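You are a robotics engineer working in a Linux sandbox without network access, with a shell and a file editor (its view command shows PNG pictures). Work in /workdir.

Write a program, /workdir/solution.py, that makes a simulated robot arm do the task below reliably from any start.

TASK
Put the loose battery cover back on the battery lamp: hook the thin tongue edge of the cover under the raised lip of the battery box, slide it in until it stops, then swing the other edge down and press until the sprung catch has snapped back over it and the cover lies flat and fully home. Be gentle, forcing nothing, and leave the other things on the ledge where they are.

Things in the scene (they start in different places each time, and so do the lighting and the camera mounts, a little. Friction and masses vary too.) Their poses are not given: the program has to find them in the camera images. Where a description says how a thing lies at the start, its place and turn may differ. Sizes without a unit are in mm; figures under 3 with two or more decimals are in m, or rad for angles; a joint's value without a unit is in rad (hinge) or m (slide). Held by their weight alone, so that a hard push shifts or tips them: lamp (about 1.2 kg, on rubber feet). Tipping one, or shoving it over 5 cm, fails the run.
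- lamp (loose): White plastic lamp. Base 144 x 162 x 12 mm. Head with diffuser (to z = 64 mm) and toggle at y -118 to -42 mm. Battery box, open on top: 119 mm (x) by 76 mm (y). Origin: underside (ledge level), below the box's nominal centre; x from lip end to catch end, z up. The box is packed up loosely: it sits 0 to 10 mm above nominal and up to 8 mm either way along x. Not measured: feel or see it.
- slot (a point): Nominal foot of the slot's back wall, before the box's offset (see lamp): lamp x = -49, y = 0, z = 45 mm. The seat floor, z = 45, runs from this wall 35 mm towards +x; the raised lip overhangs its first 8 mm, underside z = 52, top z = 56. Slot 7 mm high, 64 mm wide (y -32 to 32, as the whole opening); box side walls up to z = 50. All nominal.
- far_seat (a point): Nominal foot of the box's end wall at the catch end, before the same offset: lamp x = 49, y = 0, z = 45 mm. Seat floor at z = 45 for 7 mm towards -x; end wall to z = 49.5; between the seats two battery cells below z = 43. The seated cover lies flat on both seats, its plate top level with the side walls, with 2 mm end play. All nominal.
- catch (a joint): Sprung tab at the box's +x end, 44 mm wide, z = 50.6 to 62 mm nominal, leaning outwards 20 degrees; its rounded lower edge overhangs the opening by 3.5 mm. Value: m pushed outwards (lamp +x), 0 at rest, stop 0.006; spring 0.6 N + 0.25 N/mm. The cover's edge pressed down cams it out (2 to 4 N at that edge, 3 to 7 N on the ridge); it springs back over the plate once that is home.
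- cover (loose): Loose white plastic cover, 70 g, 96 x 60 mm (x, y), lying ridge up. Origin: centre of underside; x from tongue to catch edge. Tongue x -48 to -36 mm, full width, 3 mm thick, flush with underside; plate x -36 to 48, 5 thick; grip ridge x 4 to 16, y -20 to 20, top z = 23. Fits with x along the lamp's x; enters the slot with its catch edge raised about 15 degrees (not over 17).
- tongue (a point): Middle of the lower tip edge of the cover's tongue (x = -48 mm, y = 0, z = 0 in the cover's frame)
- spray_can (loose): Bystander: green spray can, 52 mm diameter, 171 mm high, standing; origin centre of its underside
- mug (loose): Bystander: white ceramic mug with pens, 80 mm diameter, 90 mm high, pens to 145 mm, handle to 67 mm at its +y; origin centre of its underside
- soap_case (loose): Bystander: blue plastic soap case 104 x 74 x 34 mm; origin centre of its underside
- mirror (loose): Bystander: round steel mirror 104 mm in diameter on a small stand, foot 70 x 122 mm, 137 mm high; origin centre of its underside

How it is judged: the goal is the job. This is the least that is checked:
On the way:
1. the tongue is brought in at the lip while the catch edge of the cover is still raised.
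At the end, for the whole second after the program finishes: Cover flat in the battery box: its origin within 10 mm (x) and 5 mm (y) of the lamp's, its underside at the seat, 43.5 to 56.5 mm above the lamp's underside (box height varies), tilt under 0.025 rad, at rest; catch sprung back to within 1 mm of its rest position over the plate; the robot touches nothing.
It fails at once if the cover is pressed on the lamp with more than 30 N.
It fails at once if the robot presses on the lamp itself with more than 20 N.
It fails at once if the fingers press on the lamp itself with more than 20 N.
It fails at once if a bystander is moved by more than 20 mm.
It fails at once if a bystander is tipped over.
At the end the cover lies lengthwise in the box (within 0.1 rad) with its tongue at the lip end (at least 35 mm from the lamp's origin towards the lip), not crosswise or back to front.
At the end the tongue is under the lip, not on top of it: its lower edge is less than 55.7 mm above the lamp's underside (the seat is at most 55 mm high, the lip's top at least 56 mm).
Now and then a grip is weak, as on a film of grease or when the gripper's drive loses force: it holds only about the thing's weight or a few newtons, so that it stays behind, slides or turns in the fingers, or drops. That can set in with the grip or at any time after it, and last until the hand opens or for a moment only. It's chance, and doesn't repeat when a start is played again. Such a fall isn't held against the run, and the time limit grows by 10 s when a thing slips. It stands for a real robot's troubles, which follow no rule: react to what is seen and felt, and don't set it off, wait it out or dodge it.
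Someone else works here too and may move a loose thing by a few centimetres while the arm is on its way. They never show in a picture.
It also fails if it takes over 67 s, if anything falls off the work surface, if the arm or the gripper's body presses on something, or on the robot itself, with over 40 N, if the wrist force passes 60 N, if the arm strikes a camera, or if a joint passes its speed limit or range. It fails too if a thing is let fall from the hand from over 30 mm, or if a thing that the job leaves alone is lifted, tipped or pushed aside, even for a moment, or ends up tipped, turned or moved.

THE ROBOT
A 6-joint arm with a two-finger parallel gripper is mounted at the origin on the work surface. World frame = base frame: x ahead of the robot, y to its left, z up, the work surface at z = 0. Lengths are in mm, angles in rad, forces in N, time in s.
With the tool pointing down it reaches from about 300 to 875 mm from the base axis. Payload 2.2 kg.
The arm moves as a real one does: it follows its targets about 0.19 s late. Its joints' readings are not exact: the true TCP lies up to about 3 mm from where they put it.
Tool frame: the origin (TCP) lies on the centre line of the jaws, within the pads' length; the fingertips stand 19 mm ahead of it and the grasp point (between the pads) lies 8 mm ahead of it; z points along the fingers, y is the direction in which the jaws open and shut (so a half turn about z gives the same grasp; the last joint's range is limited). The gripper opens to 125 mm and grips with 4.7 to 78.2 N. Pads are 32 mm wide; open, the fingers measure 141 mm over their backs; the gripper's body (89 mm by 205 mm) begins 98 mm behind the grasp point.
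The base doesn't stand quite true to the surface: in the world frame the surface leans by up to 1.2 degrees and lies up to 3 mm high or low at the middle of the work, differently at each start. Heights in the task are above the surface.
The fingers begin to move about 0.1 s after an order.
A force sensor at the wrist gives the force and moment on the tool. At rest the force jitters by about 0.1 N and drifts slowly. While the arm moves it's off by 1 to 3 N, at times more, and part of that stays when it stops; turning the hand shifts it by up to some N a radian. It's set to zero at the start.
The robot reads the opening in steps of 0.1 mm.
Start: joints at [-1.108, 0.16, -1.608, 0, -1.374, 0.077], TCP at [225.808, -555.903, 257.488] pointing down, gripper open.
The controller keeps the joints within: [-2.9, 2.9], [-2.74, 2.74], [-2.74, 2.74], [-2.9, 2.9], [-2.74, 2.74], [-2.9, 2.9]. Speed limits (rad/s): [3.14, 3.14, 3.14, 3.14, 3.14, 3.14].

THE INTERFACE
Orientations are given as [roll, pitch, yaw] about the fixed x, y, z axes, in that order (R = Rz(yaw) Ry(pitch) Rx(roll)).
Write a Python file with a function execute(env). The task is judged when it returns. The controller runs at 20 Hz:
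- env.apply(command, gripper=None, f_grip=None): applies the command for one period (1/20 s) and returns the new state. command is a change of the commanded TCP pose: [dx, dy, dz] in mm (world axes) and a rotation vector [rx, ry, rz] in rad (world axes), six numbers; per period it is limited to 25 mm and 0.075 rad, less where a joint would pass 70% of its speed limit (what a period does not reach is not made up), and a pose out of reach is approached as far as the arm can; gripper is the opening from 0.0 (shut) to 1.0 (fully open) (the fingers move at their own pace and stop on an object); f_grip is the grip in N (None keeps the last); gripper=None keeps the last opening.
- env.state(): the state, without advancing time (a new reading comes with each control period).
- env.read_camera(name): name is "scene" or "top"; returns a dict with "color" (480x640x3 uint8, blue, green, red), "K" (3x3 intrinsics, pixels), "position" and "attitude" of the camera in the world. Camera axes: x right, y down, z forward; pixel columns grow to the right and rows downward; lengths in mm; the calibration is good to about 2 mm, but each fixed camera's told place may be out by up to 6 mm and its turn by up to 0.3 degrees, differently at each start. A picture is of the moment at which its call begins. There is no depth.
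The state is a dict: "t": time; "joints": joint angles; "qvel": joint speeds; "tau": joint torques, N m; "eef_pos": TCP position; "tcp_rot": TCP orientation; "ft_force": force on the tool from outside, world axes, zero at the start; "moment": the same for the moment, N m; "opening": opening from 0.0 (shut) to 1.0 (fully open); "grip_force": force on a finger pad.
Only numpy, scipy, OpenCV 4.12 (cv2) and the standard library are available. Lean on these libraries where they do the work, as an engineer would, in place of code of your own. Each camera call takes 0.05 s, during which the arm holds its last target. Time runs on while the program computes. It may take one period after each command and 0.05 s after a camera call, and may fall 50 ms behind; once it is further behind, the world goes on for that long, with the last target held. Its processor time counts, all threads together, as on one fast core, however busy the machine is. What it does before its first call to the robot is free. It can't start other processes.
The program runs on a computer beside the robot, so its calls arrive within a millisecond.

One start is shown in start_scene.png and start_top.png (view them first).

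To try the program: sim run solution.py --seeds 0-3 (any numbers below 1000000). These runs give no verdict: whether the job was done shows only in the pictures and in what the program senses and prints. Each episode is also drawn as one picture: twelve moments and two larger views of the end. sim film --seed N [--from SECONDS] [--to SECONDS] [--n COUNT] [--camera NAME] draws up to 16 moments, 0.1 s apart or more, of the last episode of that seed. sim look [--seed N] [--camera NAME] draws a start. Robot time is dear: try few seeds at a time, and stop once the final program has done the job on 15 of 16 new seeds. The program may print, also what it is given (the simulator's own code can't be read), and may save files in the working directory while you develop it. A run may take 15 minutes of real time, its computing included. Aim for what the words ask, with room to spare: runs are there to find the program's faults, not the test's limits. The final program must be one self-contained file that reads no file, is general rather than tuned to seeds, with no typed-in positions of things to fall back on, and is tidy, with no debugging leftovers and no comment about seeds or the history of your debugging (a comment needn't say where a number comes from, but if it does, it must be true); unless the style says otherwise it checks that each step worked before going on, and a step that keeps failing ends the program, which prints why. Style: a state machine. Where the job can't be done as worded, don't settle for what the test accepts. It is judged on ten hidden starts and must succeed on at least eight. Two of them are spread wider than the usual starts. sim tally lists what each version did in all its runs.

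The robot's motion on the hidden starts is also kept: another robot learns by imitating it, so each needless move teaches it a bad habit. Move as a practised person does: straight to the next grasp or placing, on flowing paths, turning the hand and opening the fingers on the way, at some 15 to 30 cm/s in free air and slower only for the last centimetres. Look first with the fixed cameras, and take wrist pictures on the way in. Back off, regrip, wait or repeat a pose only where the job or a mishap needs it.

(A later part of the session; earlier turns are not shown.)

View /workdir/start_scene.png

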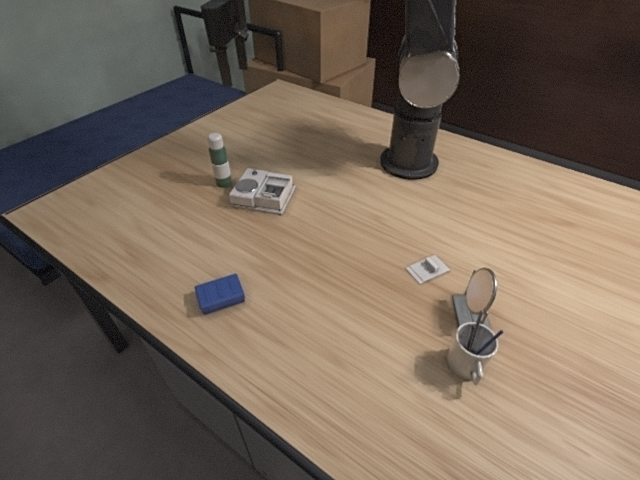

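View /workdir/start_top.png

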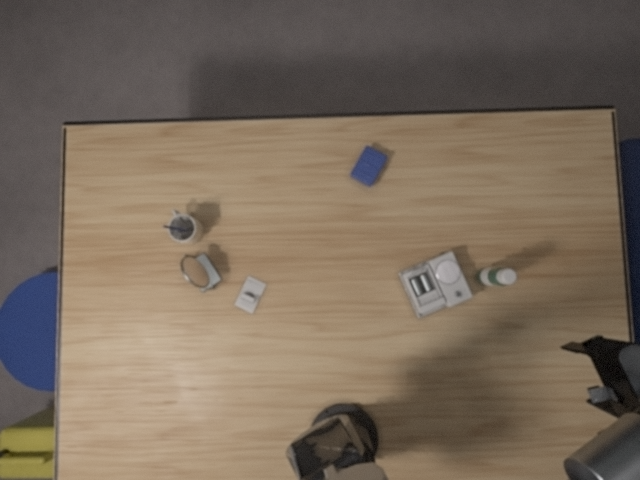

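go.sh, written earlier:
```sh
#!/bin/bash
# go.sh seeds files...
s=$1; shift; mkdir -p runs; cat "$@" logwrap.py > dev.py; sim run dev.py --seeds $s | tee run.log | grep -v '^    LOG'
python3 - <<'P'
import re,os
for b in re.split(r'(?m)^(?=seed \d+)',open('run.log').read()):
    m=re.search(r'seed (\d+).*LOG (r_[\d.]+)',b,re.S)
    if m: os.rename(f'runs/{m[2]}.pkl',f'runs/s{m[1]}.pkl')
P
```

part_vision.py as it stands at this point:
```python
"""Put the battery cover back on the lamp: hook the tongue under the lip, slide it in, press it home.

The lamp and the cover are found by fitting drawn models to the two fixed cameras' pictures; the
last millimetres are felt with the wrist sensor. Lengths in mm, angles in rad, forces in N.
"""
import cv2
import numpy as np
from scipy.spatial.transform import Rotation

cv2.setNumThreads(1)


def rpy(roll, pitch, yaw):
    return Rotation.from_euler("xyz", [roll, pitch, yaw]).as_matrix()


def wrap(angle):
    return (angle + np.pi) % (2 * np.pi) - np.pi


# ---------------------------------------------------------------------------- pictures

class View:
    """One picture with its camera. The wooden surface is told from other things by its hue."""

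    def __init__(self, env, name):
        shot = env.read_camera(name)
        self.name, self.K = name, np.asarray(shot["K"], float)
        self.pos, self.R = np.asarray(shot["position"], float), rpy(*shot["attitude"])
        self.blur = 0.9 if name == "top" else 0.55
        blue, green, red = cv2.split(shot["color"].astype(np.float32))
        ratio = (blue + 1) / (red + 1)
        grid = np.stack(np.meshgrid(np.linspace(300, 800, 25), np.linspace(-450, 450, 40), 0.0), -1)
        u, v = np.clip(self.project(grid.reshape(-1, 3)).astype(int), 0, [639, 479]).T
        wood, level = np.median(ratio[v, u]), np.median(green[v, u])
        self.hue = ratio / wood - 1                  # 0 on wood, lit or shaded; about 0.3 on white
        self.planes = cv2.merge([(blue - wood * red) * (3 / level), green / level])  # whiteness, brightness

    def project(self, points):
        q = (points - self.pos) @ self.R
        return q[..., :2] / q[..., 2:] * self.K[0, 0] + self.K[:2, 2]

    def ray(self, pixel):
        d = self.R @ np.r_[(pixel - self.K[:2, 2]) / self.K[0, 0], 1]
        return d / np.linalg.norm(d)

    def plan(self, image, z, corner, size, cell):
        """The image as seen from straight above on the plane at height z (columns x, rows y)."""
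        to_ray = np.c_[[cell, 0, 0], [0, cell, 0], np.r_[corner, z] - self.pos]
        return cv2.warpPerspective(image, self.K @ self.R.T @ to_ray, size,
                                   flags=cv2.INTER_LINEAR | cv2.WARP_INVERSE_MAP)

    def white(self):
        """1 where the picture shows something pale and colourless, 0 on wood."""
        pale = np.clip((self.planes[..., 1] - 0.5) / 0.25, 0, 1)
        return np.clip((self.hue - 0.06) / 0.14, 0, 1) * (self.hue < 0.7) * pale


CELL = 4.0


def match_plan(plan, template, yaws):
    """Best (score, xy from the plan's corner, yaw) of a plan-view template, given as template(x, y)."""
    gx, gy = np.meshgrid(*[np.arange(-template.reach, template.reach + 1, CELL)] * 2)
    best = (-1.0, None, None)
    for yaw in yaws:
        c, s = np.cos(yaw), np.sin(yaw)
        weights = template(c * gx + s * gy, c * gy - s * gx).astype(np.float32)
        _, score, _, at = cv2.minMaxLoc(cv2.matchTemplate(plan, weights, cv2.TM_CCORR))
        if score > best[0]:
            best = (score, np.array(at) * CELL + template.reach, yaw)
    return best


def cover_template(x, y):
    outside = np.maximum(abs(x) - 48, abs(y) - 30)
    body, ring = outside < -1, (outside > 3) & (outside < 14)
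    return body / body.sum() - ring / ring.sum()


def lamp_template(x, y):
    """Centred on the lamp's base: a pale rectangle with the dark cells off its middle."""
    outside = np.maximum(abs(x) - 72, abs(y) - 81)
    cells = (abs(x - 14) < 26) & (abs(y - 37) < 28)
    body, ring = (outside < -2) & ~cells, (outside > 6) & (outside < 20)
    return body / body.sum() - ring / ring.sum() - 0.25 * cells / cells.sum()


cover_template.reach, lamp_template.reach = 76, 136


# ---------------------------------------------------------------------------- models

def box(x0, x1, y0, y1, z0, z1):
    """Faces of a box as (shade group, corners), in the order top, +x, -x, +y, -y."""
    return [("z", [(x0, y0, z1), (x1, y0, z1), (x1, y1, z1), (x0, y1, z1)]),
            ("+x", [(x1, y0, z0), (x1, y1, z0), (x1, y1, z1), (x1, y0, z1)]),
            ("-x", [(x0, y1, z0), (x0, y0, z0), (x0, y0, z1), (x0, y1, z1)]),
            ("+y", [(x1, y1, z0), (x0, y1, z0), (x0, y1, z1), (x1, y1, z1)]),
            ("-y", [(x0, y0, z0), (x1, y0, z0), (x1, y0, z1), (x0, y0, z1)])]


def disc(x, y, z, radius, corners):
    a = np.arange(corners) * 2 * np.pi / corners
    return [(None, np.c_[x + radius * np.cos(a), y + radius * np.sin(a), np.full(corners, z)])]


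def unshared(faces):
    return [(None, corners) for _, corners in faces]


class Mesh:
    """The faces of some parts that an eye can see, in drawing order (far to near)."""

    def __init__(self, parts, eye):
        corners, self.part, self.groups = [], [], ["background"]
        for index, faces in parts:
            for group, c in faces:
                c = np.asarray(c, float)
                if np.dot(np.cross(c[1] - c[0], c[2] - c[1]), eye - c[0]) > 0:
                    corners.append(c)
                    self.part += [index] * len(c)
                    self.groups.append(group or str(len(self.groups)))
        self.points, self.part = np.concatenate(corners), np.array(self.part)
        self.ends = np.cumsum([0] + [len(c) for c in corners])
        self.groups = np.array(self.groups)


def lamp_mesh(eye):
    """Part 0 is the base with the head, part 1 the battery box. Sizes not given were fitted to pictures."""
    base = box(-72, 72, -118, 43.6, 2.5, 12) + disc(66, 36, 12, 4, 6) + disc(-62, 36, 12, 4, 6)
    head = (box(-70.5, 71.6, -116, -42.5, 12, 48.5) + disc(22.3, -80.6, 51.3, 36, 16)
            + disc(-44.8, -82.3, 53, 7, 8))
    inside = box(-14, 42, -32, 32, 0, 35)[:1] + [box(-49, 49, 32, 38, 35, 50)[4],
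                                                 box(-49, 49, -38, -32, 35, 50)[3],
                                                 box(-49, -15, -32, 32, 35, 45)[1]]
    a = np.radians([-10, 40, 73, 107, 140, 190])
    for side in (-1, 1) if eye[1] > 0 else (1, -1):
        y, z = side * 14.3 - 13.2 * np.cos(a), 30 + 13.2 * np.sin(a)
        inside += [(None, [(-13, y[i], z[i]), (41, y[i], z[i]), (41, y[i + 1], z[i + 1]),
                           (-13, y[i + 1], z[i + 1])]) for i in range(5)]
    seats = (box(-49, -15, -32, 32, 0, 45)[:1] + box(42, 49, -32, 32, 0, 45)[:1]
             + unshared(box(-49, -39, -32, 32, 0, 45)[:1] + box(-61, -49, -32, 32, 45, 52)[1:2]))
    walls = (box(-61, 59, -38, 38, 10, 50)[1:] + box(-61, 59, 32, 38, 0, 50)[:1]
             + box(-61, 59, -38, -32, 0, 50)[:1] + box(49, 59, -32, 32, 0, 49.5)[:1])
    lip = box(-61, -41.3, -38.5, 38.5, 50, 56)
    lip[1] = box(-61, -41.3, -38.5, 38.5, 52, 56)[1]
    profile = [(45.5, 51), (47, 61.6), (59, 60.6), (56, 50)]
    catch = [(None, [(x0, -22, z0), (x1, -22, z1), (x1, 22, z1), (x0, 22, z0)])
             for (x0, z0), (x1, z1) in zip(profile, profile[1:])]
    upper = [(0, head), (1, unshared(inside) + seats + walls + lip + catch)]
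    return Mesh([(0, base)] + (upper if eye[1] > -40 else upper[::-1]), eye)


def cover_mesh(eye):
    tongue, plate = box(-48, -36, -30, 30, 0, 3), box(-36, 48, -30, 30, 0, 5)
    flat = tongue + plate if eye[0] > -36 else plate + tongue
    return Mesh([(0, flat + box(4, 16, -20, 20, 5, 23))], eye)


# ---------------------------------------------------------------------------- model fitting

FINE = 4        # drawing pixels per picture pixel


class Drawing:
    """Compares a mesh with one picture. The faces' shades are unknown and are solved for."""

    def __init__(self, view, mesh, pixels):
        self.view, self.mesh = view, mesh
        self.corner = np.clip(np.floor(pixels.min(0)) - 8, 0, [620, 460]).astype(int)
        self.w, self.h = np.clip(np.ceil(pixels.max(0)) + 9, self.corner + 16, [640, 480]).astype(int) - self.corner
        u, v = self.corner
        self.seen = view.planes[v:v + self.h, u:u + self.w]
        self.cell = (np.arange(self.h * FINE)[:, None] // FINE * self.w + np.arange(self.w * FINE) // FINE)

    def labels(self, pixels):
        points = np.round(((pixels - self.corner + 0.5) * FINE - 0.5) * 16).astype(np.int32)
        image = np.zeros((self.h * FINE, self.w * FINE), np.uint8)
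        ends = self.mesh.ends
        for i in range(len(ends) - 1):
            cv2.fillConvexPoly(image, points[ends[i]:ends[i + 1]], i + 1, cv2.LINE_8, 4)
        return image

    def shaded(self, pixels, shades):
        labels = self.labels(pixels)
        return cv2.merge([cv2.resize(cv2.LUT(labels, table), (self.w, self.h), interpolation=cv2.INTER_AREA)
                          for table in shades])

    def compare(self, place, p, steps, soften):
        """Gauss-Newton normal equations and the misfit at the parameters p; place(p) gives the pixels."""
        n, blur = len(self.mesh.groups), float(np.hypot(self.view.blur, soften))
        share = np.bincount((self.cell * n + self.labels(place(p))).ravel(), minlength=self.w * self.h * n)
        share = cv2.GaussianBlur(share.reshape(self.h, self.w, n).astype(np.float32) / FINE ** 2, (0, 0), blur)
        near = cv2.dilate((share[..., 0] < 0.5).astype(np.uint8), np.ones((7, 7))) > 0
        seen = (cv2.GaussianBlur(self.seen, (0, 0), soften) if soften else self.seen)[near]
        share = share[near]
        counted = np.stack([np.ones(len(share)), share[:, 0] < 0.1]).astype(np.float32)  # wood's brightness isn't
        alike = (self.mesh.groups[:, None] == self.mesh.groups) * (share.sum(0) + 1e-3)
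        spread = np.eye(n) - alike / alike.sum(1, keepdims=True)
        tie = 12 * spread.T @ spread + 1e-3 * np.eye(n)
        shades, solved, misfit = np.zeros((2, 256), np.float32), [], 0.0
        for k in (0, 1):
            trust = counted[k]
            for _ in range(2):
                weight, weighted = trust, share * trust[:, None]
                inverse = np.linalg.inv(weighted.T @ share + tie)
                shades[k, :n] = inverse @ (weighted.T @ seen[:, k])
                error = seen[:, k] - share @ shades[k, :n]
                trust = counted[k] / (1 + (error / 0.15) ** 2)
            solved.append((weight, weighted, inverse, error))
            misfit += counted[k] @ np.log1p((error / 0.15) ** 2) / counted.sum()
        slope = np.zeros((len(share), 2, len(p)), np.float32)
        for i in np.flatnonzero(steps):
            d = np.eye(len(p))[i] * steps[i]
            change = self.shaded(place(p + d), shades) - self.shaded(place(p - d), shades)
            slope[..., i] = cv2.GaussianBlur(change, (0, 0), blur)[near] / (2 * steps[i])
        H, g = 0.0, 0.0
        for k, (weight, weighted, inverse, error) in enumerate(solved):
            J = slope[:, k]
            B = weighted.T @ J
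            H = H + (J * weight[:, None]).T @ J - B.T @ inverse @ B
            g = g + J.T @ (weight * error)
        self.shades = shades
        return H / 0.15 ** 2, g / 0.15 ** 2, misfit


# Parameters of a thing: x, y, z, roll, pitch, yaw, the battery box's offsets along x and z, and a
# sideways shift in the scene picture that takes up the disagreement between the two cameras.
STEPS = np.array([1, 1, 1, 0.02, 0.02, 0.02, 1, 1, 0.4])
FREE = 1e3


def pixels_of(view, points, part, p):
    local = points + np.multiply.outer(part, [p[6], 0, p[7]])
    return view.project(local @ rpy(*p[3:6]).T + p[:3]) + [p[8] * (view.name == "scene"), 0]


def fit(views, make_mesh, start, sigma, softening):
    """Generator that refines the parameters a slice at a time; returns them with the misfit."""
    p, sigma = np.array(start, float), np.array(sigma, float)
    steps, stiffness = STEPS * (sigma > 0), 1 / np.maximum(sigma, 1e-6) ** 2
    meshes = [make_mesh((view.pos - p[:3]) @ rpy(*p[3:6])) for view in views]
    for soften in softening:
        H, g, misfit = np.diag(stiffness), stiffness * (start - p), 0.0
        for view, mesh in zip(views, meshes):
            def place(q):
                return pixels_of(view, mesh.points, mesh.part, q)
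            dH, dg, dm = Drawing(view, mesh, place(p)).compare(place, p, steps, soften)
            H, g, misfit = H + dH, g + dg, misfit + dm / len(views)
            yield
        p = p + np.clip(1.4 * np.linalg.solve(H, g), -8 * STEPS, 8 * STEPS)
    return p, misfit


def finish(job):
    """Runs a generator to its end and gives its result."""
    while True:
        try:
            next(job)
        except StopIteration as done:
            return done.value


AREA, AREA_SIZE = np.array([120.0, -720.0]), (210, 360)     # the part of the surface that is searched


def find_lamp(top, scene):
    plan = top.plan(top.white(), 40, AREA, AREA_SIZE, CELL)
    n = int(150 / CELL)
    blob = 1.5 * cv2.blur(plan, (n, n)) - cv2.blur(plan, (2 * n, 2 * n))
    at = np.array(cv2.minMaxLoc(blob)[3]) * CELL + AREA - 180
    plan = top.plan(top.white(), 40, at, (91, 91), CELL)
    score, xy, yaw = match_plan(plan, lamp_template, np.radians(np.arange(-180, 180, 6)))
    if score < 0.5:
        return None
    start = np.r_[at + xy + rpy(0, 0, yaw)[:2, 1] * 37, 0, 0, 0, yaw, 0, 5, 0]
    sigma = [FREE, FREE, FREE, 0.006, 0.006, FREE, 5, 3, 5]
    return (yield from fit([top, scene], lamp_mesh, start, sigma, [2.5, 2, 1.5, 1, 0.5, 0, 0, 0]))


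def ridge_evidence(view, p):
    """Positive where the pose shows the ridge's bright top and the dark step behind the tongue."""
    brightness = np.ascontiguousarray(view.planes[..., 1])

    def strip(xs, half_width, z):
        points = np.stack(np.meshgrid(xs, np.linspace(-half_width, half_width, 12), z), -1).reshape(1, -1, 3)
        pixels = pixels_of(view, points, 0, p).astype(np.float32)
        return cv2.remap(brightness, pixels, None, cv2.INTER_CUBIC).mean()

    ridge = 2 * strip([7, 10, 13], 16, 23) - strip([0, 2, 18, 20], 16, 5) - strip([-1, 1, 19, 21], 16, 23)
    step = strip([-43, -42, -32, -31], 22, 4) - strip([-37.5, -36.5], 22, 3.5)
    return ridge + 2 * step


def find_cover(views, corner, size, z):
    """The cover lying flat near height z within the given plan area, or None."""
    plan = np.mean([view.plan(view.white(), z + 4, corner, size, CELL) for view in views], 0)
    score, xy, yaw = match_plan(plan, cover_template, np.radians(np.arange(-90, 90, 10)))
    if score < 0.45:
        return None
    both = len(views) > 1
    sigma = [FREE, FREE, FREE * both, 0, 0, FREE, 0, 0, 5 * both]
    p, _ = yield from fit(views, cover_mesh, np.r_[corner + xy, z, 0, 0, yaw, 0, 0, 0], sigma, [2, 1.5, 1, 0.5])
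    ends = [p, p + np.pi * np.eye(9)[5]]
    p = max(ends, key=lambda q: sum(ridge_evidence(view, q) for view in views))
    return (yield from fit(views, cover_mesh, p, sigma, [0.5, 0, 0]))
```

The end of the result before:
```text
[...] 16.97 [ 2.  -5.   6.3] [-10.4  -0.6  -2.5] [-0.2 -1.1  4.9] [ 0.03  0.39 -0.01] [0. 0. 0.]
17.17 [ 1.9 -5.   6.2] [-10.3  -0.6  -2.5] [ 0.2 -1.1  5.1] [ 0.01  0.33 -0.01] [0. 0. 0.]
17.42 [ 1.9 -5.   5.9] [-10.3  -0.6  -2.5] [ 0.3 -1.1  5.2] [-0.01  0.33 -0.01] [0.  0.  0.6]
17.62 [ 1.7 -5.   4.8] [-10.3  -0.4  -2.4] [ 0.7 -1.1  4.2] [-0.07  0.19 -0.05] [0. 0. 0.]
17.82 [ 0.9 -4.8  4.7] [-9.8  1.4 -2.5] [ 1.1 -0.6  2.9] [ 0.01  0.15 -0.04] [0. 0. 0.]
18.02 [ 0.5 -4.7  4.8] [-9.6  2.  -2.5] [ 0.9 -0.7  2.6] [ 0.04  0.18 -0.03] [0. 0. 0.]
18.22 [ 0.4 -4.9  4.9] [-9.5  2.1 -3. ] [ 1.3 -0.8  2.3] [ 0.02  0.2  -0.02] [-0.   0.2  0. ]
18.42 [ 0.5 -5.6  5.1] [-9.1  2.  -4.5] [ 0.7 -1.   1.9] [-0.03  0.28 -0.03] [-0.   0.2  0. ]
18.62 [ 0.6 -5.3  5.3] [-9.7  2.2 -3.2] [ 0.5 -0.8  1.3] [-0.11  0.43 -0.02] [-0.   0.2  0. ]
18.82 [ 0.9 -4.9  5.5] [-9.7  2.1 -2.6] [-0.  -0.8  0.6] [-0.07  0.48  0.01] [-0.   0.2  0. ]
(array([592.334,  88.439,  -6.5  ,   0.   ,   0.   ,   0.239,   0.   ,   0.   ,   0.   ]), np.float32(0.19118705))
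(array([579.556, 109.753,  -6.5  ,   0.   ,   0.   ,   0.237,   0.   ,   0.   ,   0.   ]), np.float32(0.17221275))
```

```bash
cd /workdir; python3 - <<'E'
s=open('part_vision.py').read()
a=s.index('# ---------------------------------------------------------------------------- model fitting')
head=s[:a]
head=head.replace('''def cover_mesh(eye):
    tongue, plate = box(-48, -36, -30, 30, 0, 3), box(-36, 48, -30, 30, 0, 5)
    flat = tongue + plate if eye[0] > -36 else plate + tongue
    return Mesh([(0, flat + box(4, 16, -20, 20, 5, 23))], eye)
''','''def cover_mesh(eye, held=False):
    """Part 0 is the cover; if it is held, part 1 is the fingers on either side of its ridge."""
    tongue, plate = box(-48, -36, -30, 30, 0, 3), box(-36, 48, -30, 30, 0, 5)
    flat = tongue + plate if eye[0] > -36 else plate + tongue
    upright = [(0, box(4, 16, -20, 20, 5, 23))]
    if held:
        fingers = [(1, unshared(box(x, x + 8, -16, 16, 5, 115))) for x in (-3.7, 15.7)]
        upright = fingers[:1] + upright + fingers[1:]
    return Mesh([(0, flat)] + (upright if eye[0] > 10 else upright[::-1]), eye)


def corners_of(x0, x1, y0, y1, z0, z1):
    return np.stack(np.meshgrid([x0, x1], [y0, y1], [z0, z1]), -1).reshape(-1, 3).astype(float)


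def silhouette(*solids):
    """Mask of the convex solids whose corners' pixels are given."""
    mask = np.zeros((480, 640), np.uint8)
    for pixels in solids:
        cv2.fillConvexPoly(mask, cv2.convexHull(np.round(pixels).astype(np.int32)), 1)
    return mask > 0
''')
body='''# ---------------------------------------------------------------------------- model fitting

FINE = 4        # drawing pixels per picture pixel
NOISE = 0.15    # of the pictures' whiteness and brightness, against the drawn model


class Drawing:
    """A mesh compared with one picture. The faces' shades are unknown and are solved for.

    place(p) gives the mesh's pixels for the parameters p. Pixels in the mask `hidden` show something
    in front of the mesh, pixels in `clutter` something other than wood behind it.
    """

    def __init__(self, view, mesh, place, hidden=None, clutter=None):
        nothing = np.zeros((480, 640), bool)
        self.view, self.mesh, self.place = view, mesh, place
        self.hidden = nothing if hidden is None else hidden
        self.clutter = nothing if clutter is None else clutter

    def frame(self, p):
        pixels = self.place(p)
        self.corner = np.clip(np.floor(pixels.min(0)) - 8, 0, [620, 460]).astype(int)
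        end = np.clip(np.ceil(pixels.max(0)) + 9, self.corner + 16, [640, 480]).astype(int)
        self.w, self.h = end - self.corner
        return np.s_[self.corner[1]:end[1], self.corner[0]:end[0]]

    def labels(self, p):
        points = np.round(((self.place(p) - self.corner + 0.5) * FINE - 0.5) * 16).astype(np.int32)
        image = np.zeros((self.h * FINE, self.w * FINE), np.uint8)
        ends = self.mesh.ends
        for i in range(len(ends) - 1):
            cv2.fillConvexPoly(image, points[ends[i]:ends[i + 1]], i + 1, cv2.LINE_8, 4)
        return image

    def shaded(self, p):
        labels = self.labels(p)
        return cv2.merge([cv2.resize(cv2.LUT(labels, table), (self.w, self.h), interpolation=cv2.INTER_AREA)
                          for table in self.shades])

    def compare(self, p, steps, soften):
        """Gauss-Newton normal equations and the misfit at the parameters p."""
        window = self.frame(p)
        n, blur = len(self.mesh.groups), float(np.hypot(self.view.blur, soften))
        pixel = np.arange(self.h * FINE)[:, None] // FINE * self.w + np.arange(self.w * FINE) // FINE
        share = np.bincount((pixel * n + self.labels(p)).ravel(), minlength=self.w * self.h * n)
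        share = cv2.GaussianBlur(share.reshape(self.h, self.w, n).astype(np.float32) / FINE ** 2, (0, 0), blur)
        used = cv2.dilate((share[..., 0] < 0.5).astype(np.uint8), np.ones((7, 7))) > 0
        used &= ~self.hidden[window] & ~(self.clutter[window] & (share[..., 0] > 0.1))
        seen = self.view.planes[window]
        seen = (cv2.GaussianBlur(seen, (0, 0), soften) if soften else seen)[used]
        share = share[used]
        counted = np.stack([np.ones(len(share)), share[:, 0] < 0.1]).astype(np.float32)  # not wood's brightness
        alike = (self.mesh.groups[:, None] == self.mesh.groups) * (share.sum(0) + 1e-3)
        spread = np.eye(n) - alike / alike.sum(1, keepdims=True)
        tie = 12 * spread.T @ spread + 1e-3 * np.eye(n)
        self.shades, solved, misfit = np.zeros((2, 256), np.float32), [], 0.0
        for k in (0, 1):
            trust = counted[k]
            for _ in range(2):
                weight, weighted = trust, share * trust[:, None]
                inverse = np.linalg.inv(weighted.T @ share + tie)
                self.shades[k, :n] = inverse @ (weighted.T @ seen[:, k])
                error = seen[:, k] - share @ self.shades[k, :n]
                trust = counted[k] / (1 + (error / NOISE) ** 2)
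            solved.append((weight, weighted, inverse, error))
            misfit += counted[k] @ np.log1p((error / NOISE) ** 2) / max(counted.sum(), 1)
        slope = np.zeros((len(share), 2, len(p)), np.float32)
        for i in np.flatnonzero(steps):
            d = np.eye(len(p))[i] * steps[i]
            change = self.shaded(p + d) - self.shaded(p - d)
            slope[..., i] = cv2.GaussianBlur(change, (0, 0), blur)[used] / (2 * steps[i])
        H, g = 0.0, 0.0
        for k, (weight, weighted, inverse, error) in enumerate(solved):
            J = slope[:, k]
            B = weighted.T @ J
            H = H + (J * weight[:, None]).T @ J - B.T @ inverse @ B
            g = g + J.T @ (weight * error)
        return H / NOISE ** 2, g / NOISE ** 2, misfit


def fit(drawings, start, sigma, steps, softening):
    """Refines parameters from coarse to fine and returns them with the misfit.

    Like the searches that use it, this is a generator, so that the arm can move on between slices.
    """
    p, sigma = np.array(start, float), np.array(sigma, float)
    stiffness = 1 / np.maximum(sigma, 1e-6) ** 2
    for soften in softening:
        H, g, misfit = np.diag(stiffness), stiffness * (start - p), 0.0
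        for drawing in drawings:
            dH, dg, dm = drawing.compare(p, steps * (sigma > 0), soften)
            H, g, misfit = H + dH, g + dg, misfit + dm / len(drawings)
            yield
        p = p + np.clip(1.4 * np.linalg.solve(H, g), -8 * steps, 8 * steps)
    return p, misfit


def finish(job):
    """Runs a generator to its end and gives its result."""
    while True:
        try:
            next(job)
        except StopIteration as done:
            return done.value


# A thing as seen has these parameters: x, y, z, roll, pitch, yaw, the battery box's offsets along x
# and z, and a sideways shift in the scene picture that takes up the two cameras' disagreement.
YAW, BOX_X, BOX_Z, SHIFT = 5, 6, 7, 8
STEPS = np.array([1, 1, 1, 0.02, 0.02, 0.02, 1, 1, 0.4])
FREE = 1e3
AREA, AREA_SIZE = np.array([120.0, -720.0]), (210, 360)     # the part of the surface that is searched
LAMP_HULL = corners_of(-76, 76, -122, 48, 0, 66)


def pixels_of(view, points, p, in_box=0):
    local = points + np.multiply.outer(in_box, [p[BOX_X], 0, p[BOX_Z]])
    return view.project(local @ rpy(*p[3:6]).T + p[:3]) + [p[SHIFT] * (view.name == "scene"), 0]


def drawing_of(view, make_mesh, p, **masks):
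    mesh = make_mesh((view.pos - p[:3]) @ rpy(*p[3:6]))
    return Drawing(view, mesh, lambda q: pixels_of(view, mesh.points, q, mesh.part), **masks)


def find_lamp(top, scene):
    white, n = top.white(), int(150 / CELL)
    plan = top.plan(white, 40, AREA, AREA_SIZE)
    blob = 1.5 * cv2.blur(plan, (n, n)) - cv2.blur(plan, (2 * n, 2 * n))
    corner = np.array(cv2.minMaxLoc(blob)[3]) * CELL + AREA - 180
    score, xy, yaw = match_plan(top.plan(white, 40, corner, (91, 91)), lamp_template,
                                np.radians(np.arange(-180, 180, 6)))
    if score < 0.5:
        return None
    p = np.r_[corner + xy + rpy(0, 0, yaw)[:2, 1] * 37, 0, 0, 0, yaw, 0, 5, 0]
    sigma = [FREE, FREE, FREE, 0.006, 0.006, FREE, 5, 3, 5]
    drawings = [drawing_of(view, lamp_mesh, p) for view in (top, scene)]
    return (yield from fit(drawings, p, sigma, STEPS, [2.5, 2, 1.5, 1, 0.7, 0.5, 0, 0, 0, 0]))[0]


def follow_lamp(before, now, p, hidden):
    """The lamp in a new scene picture, given where it was in an earlier one."""
    reach = 32
    outline = pixels_of(before, LAMP_HULL, p)
    u0, v0 = np.maximum(outline.min(0).astype(int), reach)
    u1, v1 = np.minimum(outline.max(0).astype(int), [640 - reach, 480 - reach])
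    mask = (silhouette(outline) & ~hidden)[v0:v1, u0:u1].astype(np.float32)
    old, new = (cv2.merge([np.clip(view.hue * 4, 0, 1), np.minimum(view.planes[..., 1], 1.3)])
                for view in (before, now))
    cost = cv2.matchTemplate(new[v0 - reach:v1 + reach, u0 - reach:u1 + reach], old[v0:v1, u0:u1],
                             cv2.TM_SQDIFF, mask=cv2.merge([mask, mask]))
    moved = np.array(cv2.minMaxLoc(cost)[2]) - reach
    yield
    if np.hypot(*moved) < 1.5:
        return p
    middle = p[:3] + rpy(0, 0, p[YAW]) @ [0, -37, 40]
    ray = now.ray(now.project(middle) + moved)
    p = p + np.r_[now.pos + ray * (middle[2] - now.pos[2]) / ray[2] - middle, np.zeros(6)]
    drawing = drawing_of(now, lamp_mesh, p, hidden=hidden)
    return (yield from fit([drawing], p, [FREE, FREE, 0, 0, 0, FREE, 0, 0, 0], STEPS, [1.5, 1, 0.5, 0, 0]))[0]


def ridge_evidence(view, p):
    """Positive where the pose shows the ridge's bright top and the dark step behind the tongue."""
    brightness = np.ascontiguousarray(view.planes[..., 1])

    def strip(xs, half_width, z):
        points = np.stack(np.meshgrid(xs, np.linspace(-half_width, half_width, 12), z), -1).reshape(1, -1, 3)
        return cv2.remap(brightness, pixels_of(view, points, p).astype(np.float32), None, cv2.INTER_CUBIC).mean()

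    ridge = 2 * strip([7, 10, 13], 16, 23) - strip([0, 2, 18, 20], 16, 5) - strip([-1, 1, 19, 21], 16, 23)
    step = strip([-43, -42, -32, -31], 22, 4) - strip([-37.5, -36.5], 22, 3.5)
    return ridge + 2 * step


def find_cover(top, scene):
    """The cover lying on the surface, or None."""
    views = (top, scene)
    plan = np.mean([view.plan(view.white(), 4, AREA, AREA_SIZE) for view in views], 0)
    score, xy, yaw = match_plan(plan, cover_template, np.radians(np.arange(-90, 90, 10)))
    if score < 0.5:
        return None
    p, sigma = np.r_[AREA + xy, 0, 0, 0, yaw, 0, 0, 0], [FREE, FREE, FREE, 0, 0, FREE, 0, 0, 5]
    p, _ = yield from fit([drawing_of(view, cover_mesh, p) for view in views], p, sigma, STEPS, [2, 1.5, 1, 0.5])
    p = max(p, p + np.pi * np.eye(9)[YAW], key=lambda q: sum(ridge_evidence(view, q) for view in views))
    p, _ = yield from fit([drawing_of(view, cover_mesh, p) for view in views], p, sigma, STEPS, [0.5, 0, 0])
    return p


def follow_cover(scene, p, hidden):
    """The cover near where it lay before, from the scene picture alone, or None."""
    corner = p[:2] - 152
    plan = scene.plan(scene.white() * ~hidden, p[2] + 4, corner, (77, 77))
    score, xy, yaw = match_plan(plan, cover_template, p[YAW] + np.radians(np.arange(-40, 41, 10)))
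    if score < 0.4:
        return None
    p = np.r_[corner + xy, p[2:YAW], yaw, p[YAW + 1:]]
    drawing = drawing_of(scene, cover_mesh, p, hidden=hidden)
    return (yield from fit([drawing], p, [FREE, FREE, 0, 0, 0, FREE, 0, 0, 0], STEPS, [2, 1.5, 1, 0.5, 0, 0]))[0]


def likeliest_place(top, scene, p):
    """Where a thing on the surface is, weighing both cameras' rays and the surface's nominal height."""
    A, b = np.diag([0.0, 0.0, 1.0]), np.zeros(3)
    for view in (top, scene):
        ray = view.ray(pixels_of(view, np.zeros(3), p))
        across = np.eye(3) - np.outer(ray, ray)
        A, b = A + across, b + across @ view.pos
    return np.linalg.solve(A, b)


def tall_thing_between(top, lamp, cover):
    """Whether a bystander (other than the low blue soap case) stands on the way from cover to lamp."""
    known = silhouette(pixels_of(top, LAMP_HULL * 1.1, lamp), pixels_of(top, corners_of(-60, 60, -42, 42, 0, 23), cover))
    things = ((top.hue > 0.15) & ~known).astype(np.uint8)
    things[cv2.dilate((top.hue > 1).astype(np.uint8), np.ones((9, 9))) > 0] = 0
    way = np.zeros(AREA_SIZE[::-1], np.uint8)
    ends = [tuple(int(c) for c in (p[:2] - AREA) / CELL) for p in (cover, lamp)]
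    cv2.line(way, *ends, 1, int(2 * 85 / CELL))
    return max((top.plan(things, z, AREA, AREA_SIZE) * way).sum() for z in (0, 120)) > 15


'''
head=head.replace("def plan(self, image, z, corner, size, cell):","def plan(self, image, z, corner, size):").replace("np.c_[[cell, 0, 0], [0, cell, 0]","np.c_[[CELL, 0, 0], [0, CELL, 0]").replace("CELL = 4.0\n\n\n","").replace("- pictures\n\n","- pictures\n\nCELL = 4.0      # size of a plan view's cells\n\n\n")
open('part_vision.py','w').write(head+body)
E
cat > part_ctrl.py <<'E'
# ---------------------------------------------------------------------------- the arm

DT = 0.05
LAGS = np.array([0.115, 0.142, 0.184, 0.275])   # the arm is at the mean of its targets this long ago
UP = np.array([0.0, 0.0, 1.0])
FREE_SPEED, TURN_SPEED = 190.0, 0.85            # mean speeds of a stroke through free air
SENSOR = np.array([0.0, 0.0, 230.0])            # the wrist sensor, from the TCP, in the hand's frame


class Arm:
    """Moves the hand along sums of smooth strokes, so that overlapping strokes blend into one path.

    A pose is [x, y, z, roll, pitch, yaw] of the hand's frame: origin at the TCP, x along the jaws'
    opening, z up the fingers. A held cover has the same axes.
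    """

    def __init__(self, env):
        self.env, self.state = env, env.state()
        self.to_tool = np.array([[0.0, 1, 0], [1, 0, 0], [0, 0, -1]])
        self.sent_pos, self.sent_rot = self.pos.copy(), rpy(*self.state["tcp_rot"])
        self.pose = np.r_[self.pos, Rotation.from_matrix(self.rot).as_euler("xyz")]
        self.times, self.travel = [self.state["t"]], [np.zeros(6)]
        self.error = np.zeros(6)        # steady difference between the pose read and the pose sent
        self.strokes, self.wrenches, self.speed = [], [np.zeros(6)], 0.0
        self.gripper = self.grip = None

    @property
    def pos(self):
        return np.asarray(self.state["eef_pos"], float)

    @property
    def rot(self):
        return rpy(*self.state["tcp_rot"]) @ self.to_tool.T

    @property
    def gap(self):
        return self.state["opening"] * 125

    @property
    def wrench(self):
        return self.wrenches[-1]

    def open_to(self, gap, grip=None):
        self.gripper, self.grip = gap / 125, grip

    def swap_jaws(self):
        """Turns the hand's frame half a turn on the tool: the same grasp with the jaws exchanged."""
        self.to_tool = np.diag([-1.0, -1.0, 1.0]) @ self.to_tool
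        self.pose = self.pose * [1, 1, 1, -1, -1, 1] + [0, 0, 0, 0, 0, np.pi]

    def stroke(self, change, duration, delay=0.0):
        self.strokes.append([-delay, duration, np.r_[change, np.zeros(6 - len(change))]])

    @staticmethod
    def progress(clock, duration):
        return 0.5 - 0.5 * np.cos(np.pi * np.clip(clock / duration, 0, 1))

    def destination(self):
        return self.pose + sum((1 - self.progress(c, d)) * change for c, d, change in self.strokes)

    def time_left(self):
        return max([d - c for c, d, _ in self.strokes], default=0.0)

    def tick(self, change=0.0, touching=False):
        """One control period: the strokes advance, and the pose changes by `change` as well."""
        self.pose = self.pose + change
        for stroke in self.strokes:
            clock, duration, total = stroke
            self.pose += total * (self.progress(clock + DT, duration) - self.progress(clock, duration))
            stroke[0] += DT
        self.strokes = [s for s in self.strokes if s[0] < s[1] - 1e-6]
        rot = Rotation.from_rotvec(-self.error[3:]).as_matrix() @ rpy(*self.pose[3:]) @ self.to_tool
        shift = self.pose[:3] - self.error[:3] - self.sent_pos
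        turn = Rotation.from_matrix(rot @ self.sent_rot.T).as_rotvec()
        shift *= 24 / max(np.linalg.norm(shift), 24)
        turn *= 0.074 / max(np.linalg.norm(turn), 0.074)
        before = self.pos
        self.state = self.env.apply(np.r_[shift, turn], gripper=self.gripper, f_grip=self.grip)
        self.sent_pos = self.sent_pos + shift
        self.sent_rot = Rotation.from_rotvec(turn).as_matrix() @ self.sent_rot
        now = self.state["t"]
        self.speed = np.linalg.norm(self.pos - before) / DT
        self.wrenches = self.wrenches[-30:] + [np.r_[self.state["ft_force"], self.state["moment"]]]
        self.times = self.times[-20:] + [now - DT + 1e-6, now]
        self.travel = self.travel[-20:] + [self.travel[-1], self.travel[-1] + np.r_[shift, turn]]
        if not touching:
            behind = self.travel[-1] - [np.interp(now - LAGS, self.times, c).mean() for c in np.transpose(self.travel)]
            off = Rotation.from_matrix(rpy(*self.state["tcp_rot"]) @ self.sent_rot.T).as_rotvec()
            self.error += 0.12 * (np.r_[self.pos - self.sent_pos, off] + behind - self.error)

    def yaw_at(self, xy, yaw, swapped=False):
        """The equivalent of this yaw that keeps the last joint in its range at xy, and that joint's angle."""
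        pos, joint = self.pose[:2], self.state["joints"][5]
        free = joint + wrap(np.arctan2(xy[1], xy[0]) - np.arctan2(pos[1], pos[0]))
        wanted = wrap(free - (yaw + np.pi * swapped - self.pose[YAW]))
        return self.pose[YAW] + free - wanted, wanted


# ---------------------------------------------------------------------------- the job

GRIP = 60.0
OPEN = 44.0                                 # gap between the fingers on the way to the ridge
GRASP = np.array([10.0, 0.0, 24.0])         # the TCP in the cover's frame, fingertips on the plate
TONGUE = np.array([-48.0, 0.0, 0.0])
LEADING_CORNER = np.array([-48.0, -30.0, 0.0])
RAISED = -np.radians(14.5)                  # pitch at which the tongue enters the slot
DIPPED = np.radians(7.0)                    # roll that lets one corner of the tongue go first
LANDING = np.array([-30.0, -25.5, 45.0])    # where that corner lands on the seat, in the box's frame
SLOT_X, SEAT_Z = -49.0, 45.0
HAND_BODY = corners_of(-108, 108, -34, 34, 85, 200)
HAND_STUB = corners_of(-25, 25, -66, 66, 80, 140)
HAND_FINGERS = corners_of(-32, 32, -20, 20, -21, 90)


class Setback(Exception):
    """A step didn't work: why, and the state in which to go on."""

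    def __init__(self, why, state):
        super().__init__(why)
        self.state = state


class Job:
    def __init__(self, env):
        self.env, self.arm = env, Arm(env)
        self.holding = False

    def run(self):
        state, setbacks = self.survey, 0
        while state:
            LOG.marks.append((state.__name__, self.arm.state['t']))  #DEV
            try:
                state = state()
            except Setback as setback:
                setbacks += 1
                print(f"{self.arm.state['t']:.1f} s, {state.__name__}: {setback}")
                state = setback.state
                if state is None or setbacks > 5:
                    print("Stopped: the cover is not on.")
                    return
        print(f"{self.arm.state['t']:.1f} s: the cover is home.")

    # ---- helpers

    def tick(self, change=0.0, touching=False):
        self.arm.tick(change, touching)
        if self.holding and self.arm.gap < 7:
            self.holding = False
            raise Setback("the cover slipped out of the fingers", self.stand_clear)

    def glide(self, until=0.0, touching=False):
        """Follows the strokes until this much of their time is left."""
        while self.arm.time_left() > until + 1e-6:
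            self.tick(touching=touching)

    def meanwhile(self, job):
        """Runs a picture search in slices while the arm moves on."""
        while True:
            try:
                for _ in range(3):
                    next(job)
            except StopIteration as done:
                return done.value
            self.tick()

    def hand_mask(self, view, *solids):
        arm = self.arm
        return silhouette(*[view.project(s @ arm.rot.T + arm.pos - self.bias) + [self.cover[SHIFT], 0] for s in solids])

    def box_frame(self):
        """Origin and axes of the battery box in the robot's frame."""
        axes = rpy(0, 0, self.lamp[YAW])
        origin = self.lamp[:3] + rpy(*self.lamp[3:6]) @ [self.lamp[BOX_X], 0, self.lamp[BOX_Z] + SEAT_Z]
        return origin - SEAT_Z * UP + self.bias, axes

    def in_hand(self, point):
        """A point of the held cover in the hand's frame."""
        return point - GRASP + self.seating

    def pose_putting(self, point, place, angles):
        return np.r_[place - rpy(*angles) @ self.in_hand(point), angles]

    def where(self, point):
        return self.arm.pos + self.arm.rot @ self.in_hand(point)

    def feel(self, direction, speed, reach, force, zero=None):
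        """Creeps along a direction until something resists; gives the TCP at the touch, or None."""
        arm = self.arm
        track = [arm.pos]
        for _ in range(int(reach / speed / DT) + 4):
            base = np.median(arm.wrenches[-14:-2], 0) if zero is None else zero
            self.tick(np.r_[direction * speed * DT, 0, 0, 0], touching=zero is not None)
            track.append(arm.pos)
            earlier, latest = (base - arm.wrenches[-2:])[:, :3] @ direction
            limit = force + 0.02 * max(arm.speed - speed, 0)
            if latest > limit and (earlier > 0.4 * limit or latest > 2 * limit):
                arm.strokes, self.zero = [], base
                return track[-2]
        return None

    def look_in_hand(self, sigma):
        """Fits cover and fingers to a scene picture: bias x and y, then the cover's y, z and roll in the hand."""
        arm, view = self.arm, View(self.env, "scene")
        pos, rot, ridge = arm.pos, arm.rot, np.array([10.0, 0.0, 14.0])
        mesh = cover_mesh((view.pos - pos) @ rot + GRASP, held=True)

        def place(q):
            cover = (mesh.points - ridge) @ rpy(q[4], 0, 0).T + ridge + [0, q[2], q[3]]
            local = np.where(mesh.part[:, None] == 0, cover, mesh.points) - GRASP
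            return view.project(local @ rot.T + pos - [q[0], q[1], self.bias[2]]) + [self.cover[SHIFT], 0]

        drawing = Drawing(view, mesh, place, hidden=self.hand_mask(view, HAND_BODY, HAND_STUB),
                          clutter=silhouette(pixels_of(view, LAMP_HULL, self.lamp)))
        start = np.r_[self.bias[:2], self.seating[1:], 0]
        LOG.marks.append(('D', arm.state['t'])); DBG.append([drawing, start])  #DEV
        result = yield from fit([drawing], start, sigma, np.array([1, 1, 1, 1, 0.03]), [2.5, 2, 1.5, 1, 0.5, 0, 0, 0])
        DBG[-1].append(result[0]); print('hand', result)  #DEV
        return result

    # ---- states

    def survey(self):
        top, scene = View(self.env, "top"), View(self.env, "scene")
        self.lamp, self.cover = finish(find_lamp(top, scene)), finish(find_cover(top, scene))
        if self.lamp is None or self.cover is None:
            raise Setback("can't see the " + ("lamp" if self.lamp is None else "cover"), self.survey)
        self.first_scene = scene
        self.bias = likeliest_place(top, scene, self.cover) - self.cover[:3]   # robot's frame minus cameras'
        self.carry_height = 205 if tall_thing_between(top, self.lamp, self.cover) else 105
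        print('L', self.lamp, '\nC', self.cover, self.bias, self.carry_height)  #DEV
        return self.approach

    def grasp_pose(self, height):
        place = self.cover[:3] + self.bias + rpy(0, 0, self.cover[YAW]) @ GRASP + height * UP
        return np.r_[place, 0, 0, self.cover[YAW]]

    def approach(self):
        arm = self.arm

        def effort(swapped):
            yaw, at_cover = arm.yaw_at(self.cover, self.cover[YAW], swapped)
            at_lamp = arm.yaw_at(self.lamp, self.lamp[YAW], swapped)[1]
            beyond = max(abs(at_cover), abs(at_lamp), 2.65) - 2.65
            return 0.5 * abs(yaw - arm.pose[YAW]) + abs(at_lamp - at_cover) + 100 * beyond

        if effort(True) < effort(False):
            arm.swap_jaws()
        self.cover[YAW] = arm.yaw_at(self.cover, self.cover[YAW])[0]
        arm.open_to(OPEN)
        way = self.grasp_pose(50) - arm.pose
        across = max(np.hypot(*way[:2]) / FREE_SPEED, abs(way[YAW]) / TURN_SPEED, 0.8)
        down = max(abs(way[2]) / 150, 0.5)
        arm.stroke(way * [1, 1, 0, 1, 1, 1], across)
        arm.stroke(way[2] * UP, down, delay=max(across - 0.9 * down, 0))
        self.glide(until=0.3)

        view = View(self.env, "scene")
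        seen = self.meanwhile(follow_cover(view, self.cover, self.hand_mask(view, HAND_BODY, HAND_STUB, HAND_FINGERS)))
        if seen is None:
            raise Setback("the cover isn't where it was", self.stand_clear)
        print('C2', seen - self.cover)  #DEV
        self.cover = seen
        way = self.grasp_pose(9) - arm.destination()
        aside = max(np.hypot(*way[:2]) / 70, abs(way[YAW]) / 0.6)
        arm.stroke(way * [1, 1, 0, 1, 1, 1], max(aside, 0.4))
        arm.stroke(way[2] * UP, 0.6, delay=max(aside - 0.2, 0))
        self.glide(until=0.15)
        return self.grasp

    def grasp(self):
        arm = self.arm
        touch = self.feel(-UP, 14, 26, 1.5)
        if touch is None or touch[2] > self.grasp_pose(13)[2]:
            raise Setback("the fingertips didn't meet the cover's plate", self.stand_clear)
        print('touch', touch - self.grasp_pose(0)[:3])  #DEV
        self.bias[2] += touch[2] - self.grasp_pose(0)[2]
        arm.pose[2] = touch[2] + 1.0
        for _ in range(3):
            self.tick(touching=True)
        arm.open_to(0, GRIP)
        for _ in range(20):
            gap = arm.gap
            self.tick(touching=True)
            if gap < OPEN - 5 and abs(arm.gap - gap) < 0.3:
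                break
        if not 9 < arm.gap < 14:
            raise Setback(f"the fingers closed to {arm.gap:.1f} mm, not on the ridge", self.stand_clear)
        self.holding, self.seating = True, np.array([0, 0, min(touch[2] - arm.pos[2], 0)])
        self.picked_from = arm.pose.copy()
        arm.stroke(self.carry_height * UP, 0.4 + self.carry_height / 230)
        q, _ = self.meanwhile(self.look_in_hand([8, 8, 8, 0, 0]))
        self.bias[:2], self.seating[1] = q[:2], q[2]
        return self.carry

    def landing_pose(self, height):
        origin, axes = self.box_frame()
        return self.pose_putting(LEADING_CORNER, origin + axes @ LANDING + height * UP, [DIPPED, RAISED, self.lamp[YAW]])

    def carry(self):
        arm = self.arm
        self.glide(until=0.5)
        self.lamp[YAW] = arm.yaw_at(self.lamp, self.lamp[YAW])[0]
        way = self.landing_pose(26) - arm.destination()
        across = max(np.hypot(*way[:2]) / FREE_SPEED, abs(way[YAW]) / TURN_SPEED, 1.2)
        down = 0.5 + abs(way[2]) / 200
        arm.stroke(way * [1, 1, 0, 1, 1, 1], across)
        arm.stroke(way[2] * UP, down, delay=across - 0.45)
        self.glide(until=arm.time_left() - 0.6)
        q, _ = self.meanwhile(self.look_in_hand([4, 4, 6, 4, 0.2]))
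        self.glide(until=0.3)
        return self.land

    def land(self):
        arm = self.arm
        view = View(self.env, "scene")
        hidden = self.hand_mask(view, HAND_BODY, HAND_STUB, HAND_FINGERS, self.in_hand(corners_of(-52, 52, -34, 34, -2, 8)))
        seen = self.meanwhile(follow_lamp(self.first_scene, view, self.lamp, hidden))
        print('L2', seen - self.lamp)  #DEV
        self.lamp = seen
        way = self.landing_pose(7) - arm.destination()
        aside = max(np.hypot(*way[:2]) / 70, abs(way[YAW]) / 0.6)
        arm.stroke(way * [1, 1, 0, 1, 1, 1], max(aside, 0.3))
        arm.stroke(way[2] * UP, 0.5, delay=max(aside - 0.1, 0))
        self.glide(until=0.15)
        touch = self.feel(-UP, 10, 18, 1.2)
        if touch is None:
            raise Setback("the tongue didn't meet the seat", self.back_out)
        print('land', touch - self.landing_pose(0)[:3])  #DEV
        self.seat_z = self.where(LEADING_CORNER)[2] + touch[2] - arm.pos[2]
        arm.pose[2] = touch[2] + 1.2
        return self.align

    def align(self):
        """Feels the side wall with the dipped corner, then levels the tongue midway between the walls."""
        arm = self.arm
        origin, axes = self.box_frame()
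        for _ in range(3):
            self.tick(touching=True)
        touch = self.feel(-axes[:, 1], 9, 15, 1.3, self.zero)
        if touch is None:
            raise Setback("the tongue didn't meet the side wall", self.back_out)
        corner = self.where(LEADING_CORNER) + touch - arm.pos
        print('wall', (corner - origin) @ axes)  #DEV
        tongue = np.r_[(corner + 32 * axes[:, 1])[:2], self.seat_z + 0.5]
        arm.pose[:3] += axes[:, 1] * ((touch - arm.pose[:3]) @ axes[:, 1] + 1.5)
        arm.stroke(self.pose_putting(TONGUE, tongue, [0, RAISED, self.lamp[YAW]]) - arm.pose, 0.6)
        self.glide(touching=True)
        return self.slide

    def push(self):
        """The force of the cover on the lamp, in the box's axes."""
        return (self.zero - self.arm.wrench)[:3] @ self.box_frame()[1]

    def slide(self):
        arm = self.arm
        origin, axes = self.box_frame()
        for _ in range(90):
            push = self.push()
            to_go = (self.where(TONGUE) - origin) @ axes[:, 0] - SLOT_X
            if -push[0] > 2.2 - 0.4 * min(push[2], 0) or to_go < -8:
                break
            velocity = [-np.clip(1.6 * to_go, 7, 16), -0.8 * push[1], -1.2 * (push[2] + 1.2)]
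            self.tick(np.r_[axes @ velocity * DT, 0, 0, 0], touching=True)
        print('slot', to_go, (self.where(TONGUE) - origin) @ axes, self.where(TONGUE)[2] - self.seat_z)  #DEV
        if abs(to_go) > 5:
            raise Setback(f"the tongue stopped {to_go:.1f} mm from the end of the slot", self.back_out)
        arm.pose[:3] += axes[:, 0] * ((arm.pos - arm.pose[:3]) @ axes[:, 0])
        return self.swing

    def swing(self):
        """Turns the cover down about its tongue and presses it through the catch."""
        arm = self.arm
        origin, axes = self.box_frame()
        n = 34
        for i in range(n + 20):
            pitch = RAISED * (1 - arm.progress(i + 1, n))
            push = self.push()
            press = np.interp(pitch, [-0.09, -0.01], [1.5, 10])
            velocity = [-0.8 * (push[0] + 1.0), -0.8 * push[1], -0.8 * (push[2] + press)]
            tongue = arm.pose[:3] + rpy(*arm.pose[3:]) @ self.in_hand(TONGUE) + axes @ velocity * DT
            self.tick(self.pose_putting(TONGUE, tongue, [0, pitch, arm.pose[YAW]]) - arm.pose, touching=True)
        print('home', (self.where(np.array([10., 0, 0])) - origin) @ axes, self.where(np.array([10., 0, 0]))[2] - self.seat_z, self.push())  #DEV
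        return self.release

    def release(self):
        arm = self.arm
        self.holding = False
        arm.open_to(30)
        for _ in range(4):
            self.tick(touching=True)
        arm.stroke(100 * UP, 0.9)
        self.glide()
        for _ in range(3):
            self.tick()
        View(self.env, "scene")
        return None

    def stand_clear(self):
        return None

    def back_out(self):
        return None


def execute(env):
    Job(env).run()
E
cat > part_dbg.py <<'E'

np.set_printoptions(precision=2,suppress=True,linewidth=150)
DBG=[]
_ex0=execute
def execute(env):
    try: _ex0(env)
    finally:
        out=[]
        for d,*ps in DBG:
            w=d.frame(ps[-1]); d.compare(ps[-1],np.zeros(len(ps[-1])),0)
            o=np.zeros((100,200),np.float32); a=(d.view.planes[w][...,1]*(1-.5*d.hidden[w]))[-100:,:100]; b=d.shaded(ps[-1])[-100:,:100,1]
            o[:a.shape[0],:a.shape[1]]=a; o[:a.shape[0],100:100+a.shape[1]]=b; out.append(o)
        env.pics.append(('dbg',out,None))
E
./go.sh 3 part_vision.py part_ctrl.py part_dbg.py; python3 pl.py 3 5
```

View /workdir/pics/p.png

```text
seed 3: ran (18.41 s, 0.26 s of it while the program computed)
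  peaks (forces smoothed over 0.04 s; joint_speed as a share of its limit): {'wrist_N': 17.37, 'joint_speed': 0.22}; upsets: ['cover was moved 25 mm at 3.1 s']
  printed:
    L [536.2  -87.37  -8.2    0.    -0.01   0.07  -5.75   3.82   1.15] 
    C [594.34  85.28  -6.48   0.     0.     0.24   0.     0.     1.47] [-0.05  2.28  4.96] 105
    C2 [-12.67  21.43   0.     0.     0.    -0.     0.     0.     0.  ]
    touch [-0.05  0.19  0.71]
    hand (array([-0.79,  0.81, -2.75, -0.07,  0.  ]), np.float32(0.15735431))
    hand (array([ 1.81,  4.15, -0.85, -2.68,  0.  ]), np.float32(0.21415126))
    L2 [0. 0. 0. 0. 0. 0. 0. 0. 0.]
    land [-0.36 -0.91 -1.88]
    wall [-30.33 -32.23  43.77]
    slot -2.559486027920933 [-51.56  -0.05  43.63] 0.49343879184744566
    home [ 6.58  0.29 44.16] 1.0222837686254849 [-0.11  0.08 -7.72]
    17.1 s: the cover is home.
seed 3 drawn, picture: /workdir/pics/film_16_3.png
1 run
```

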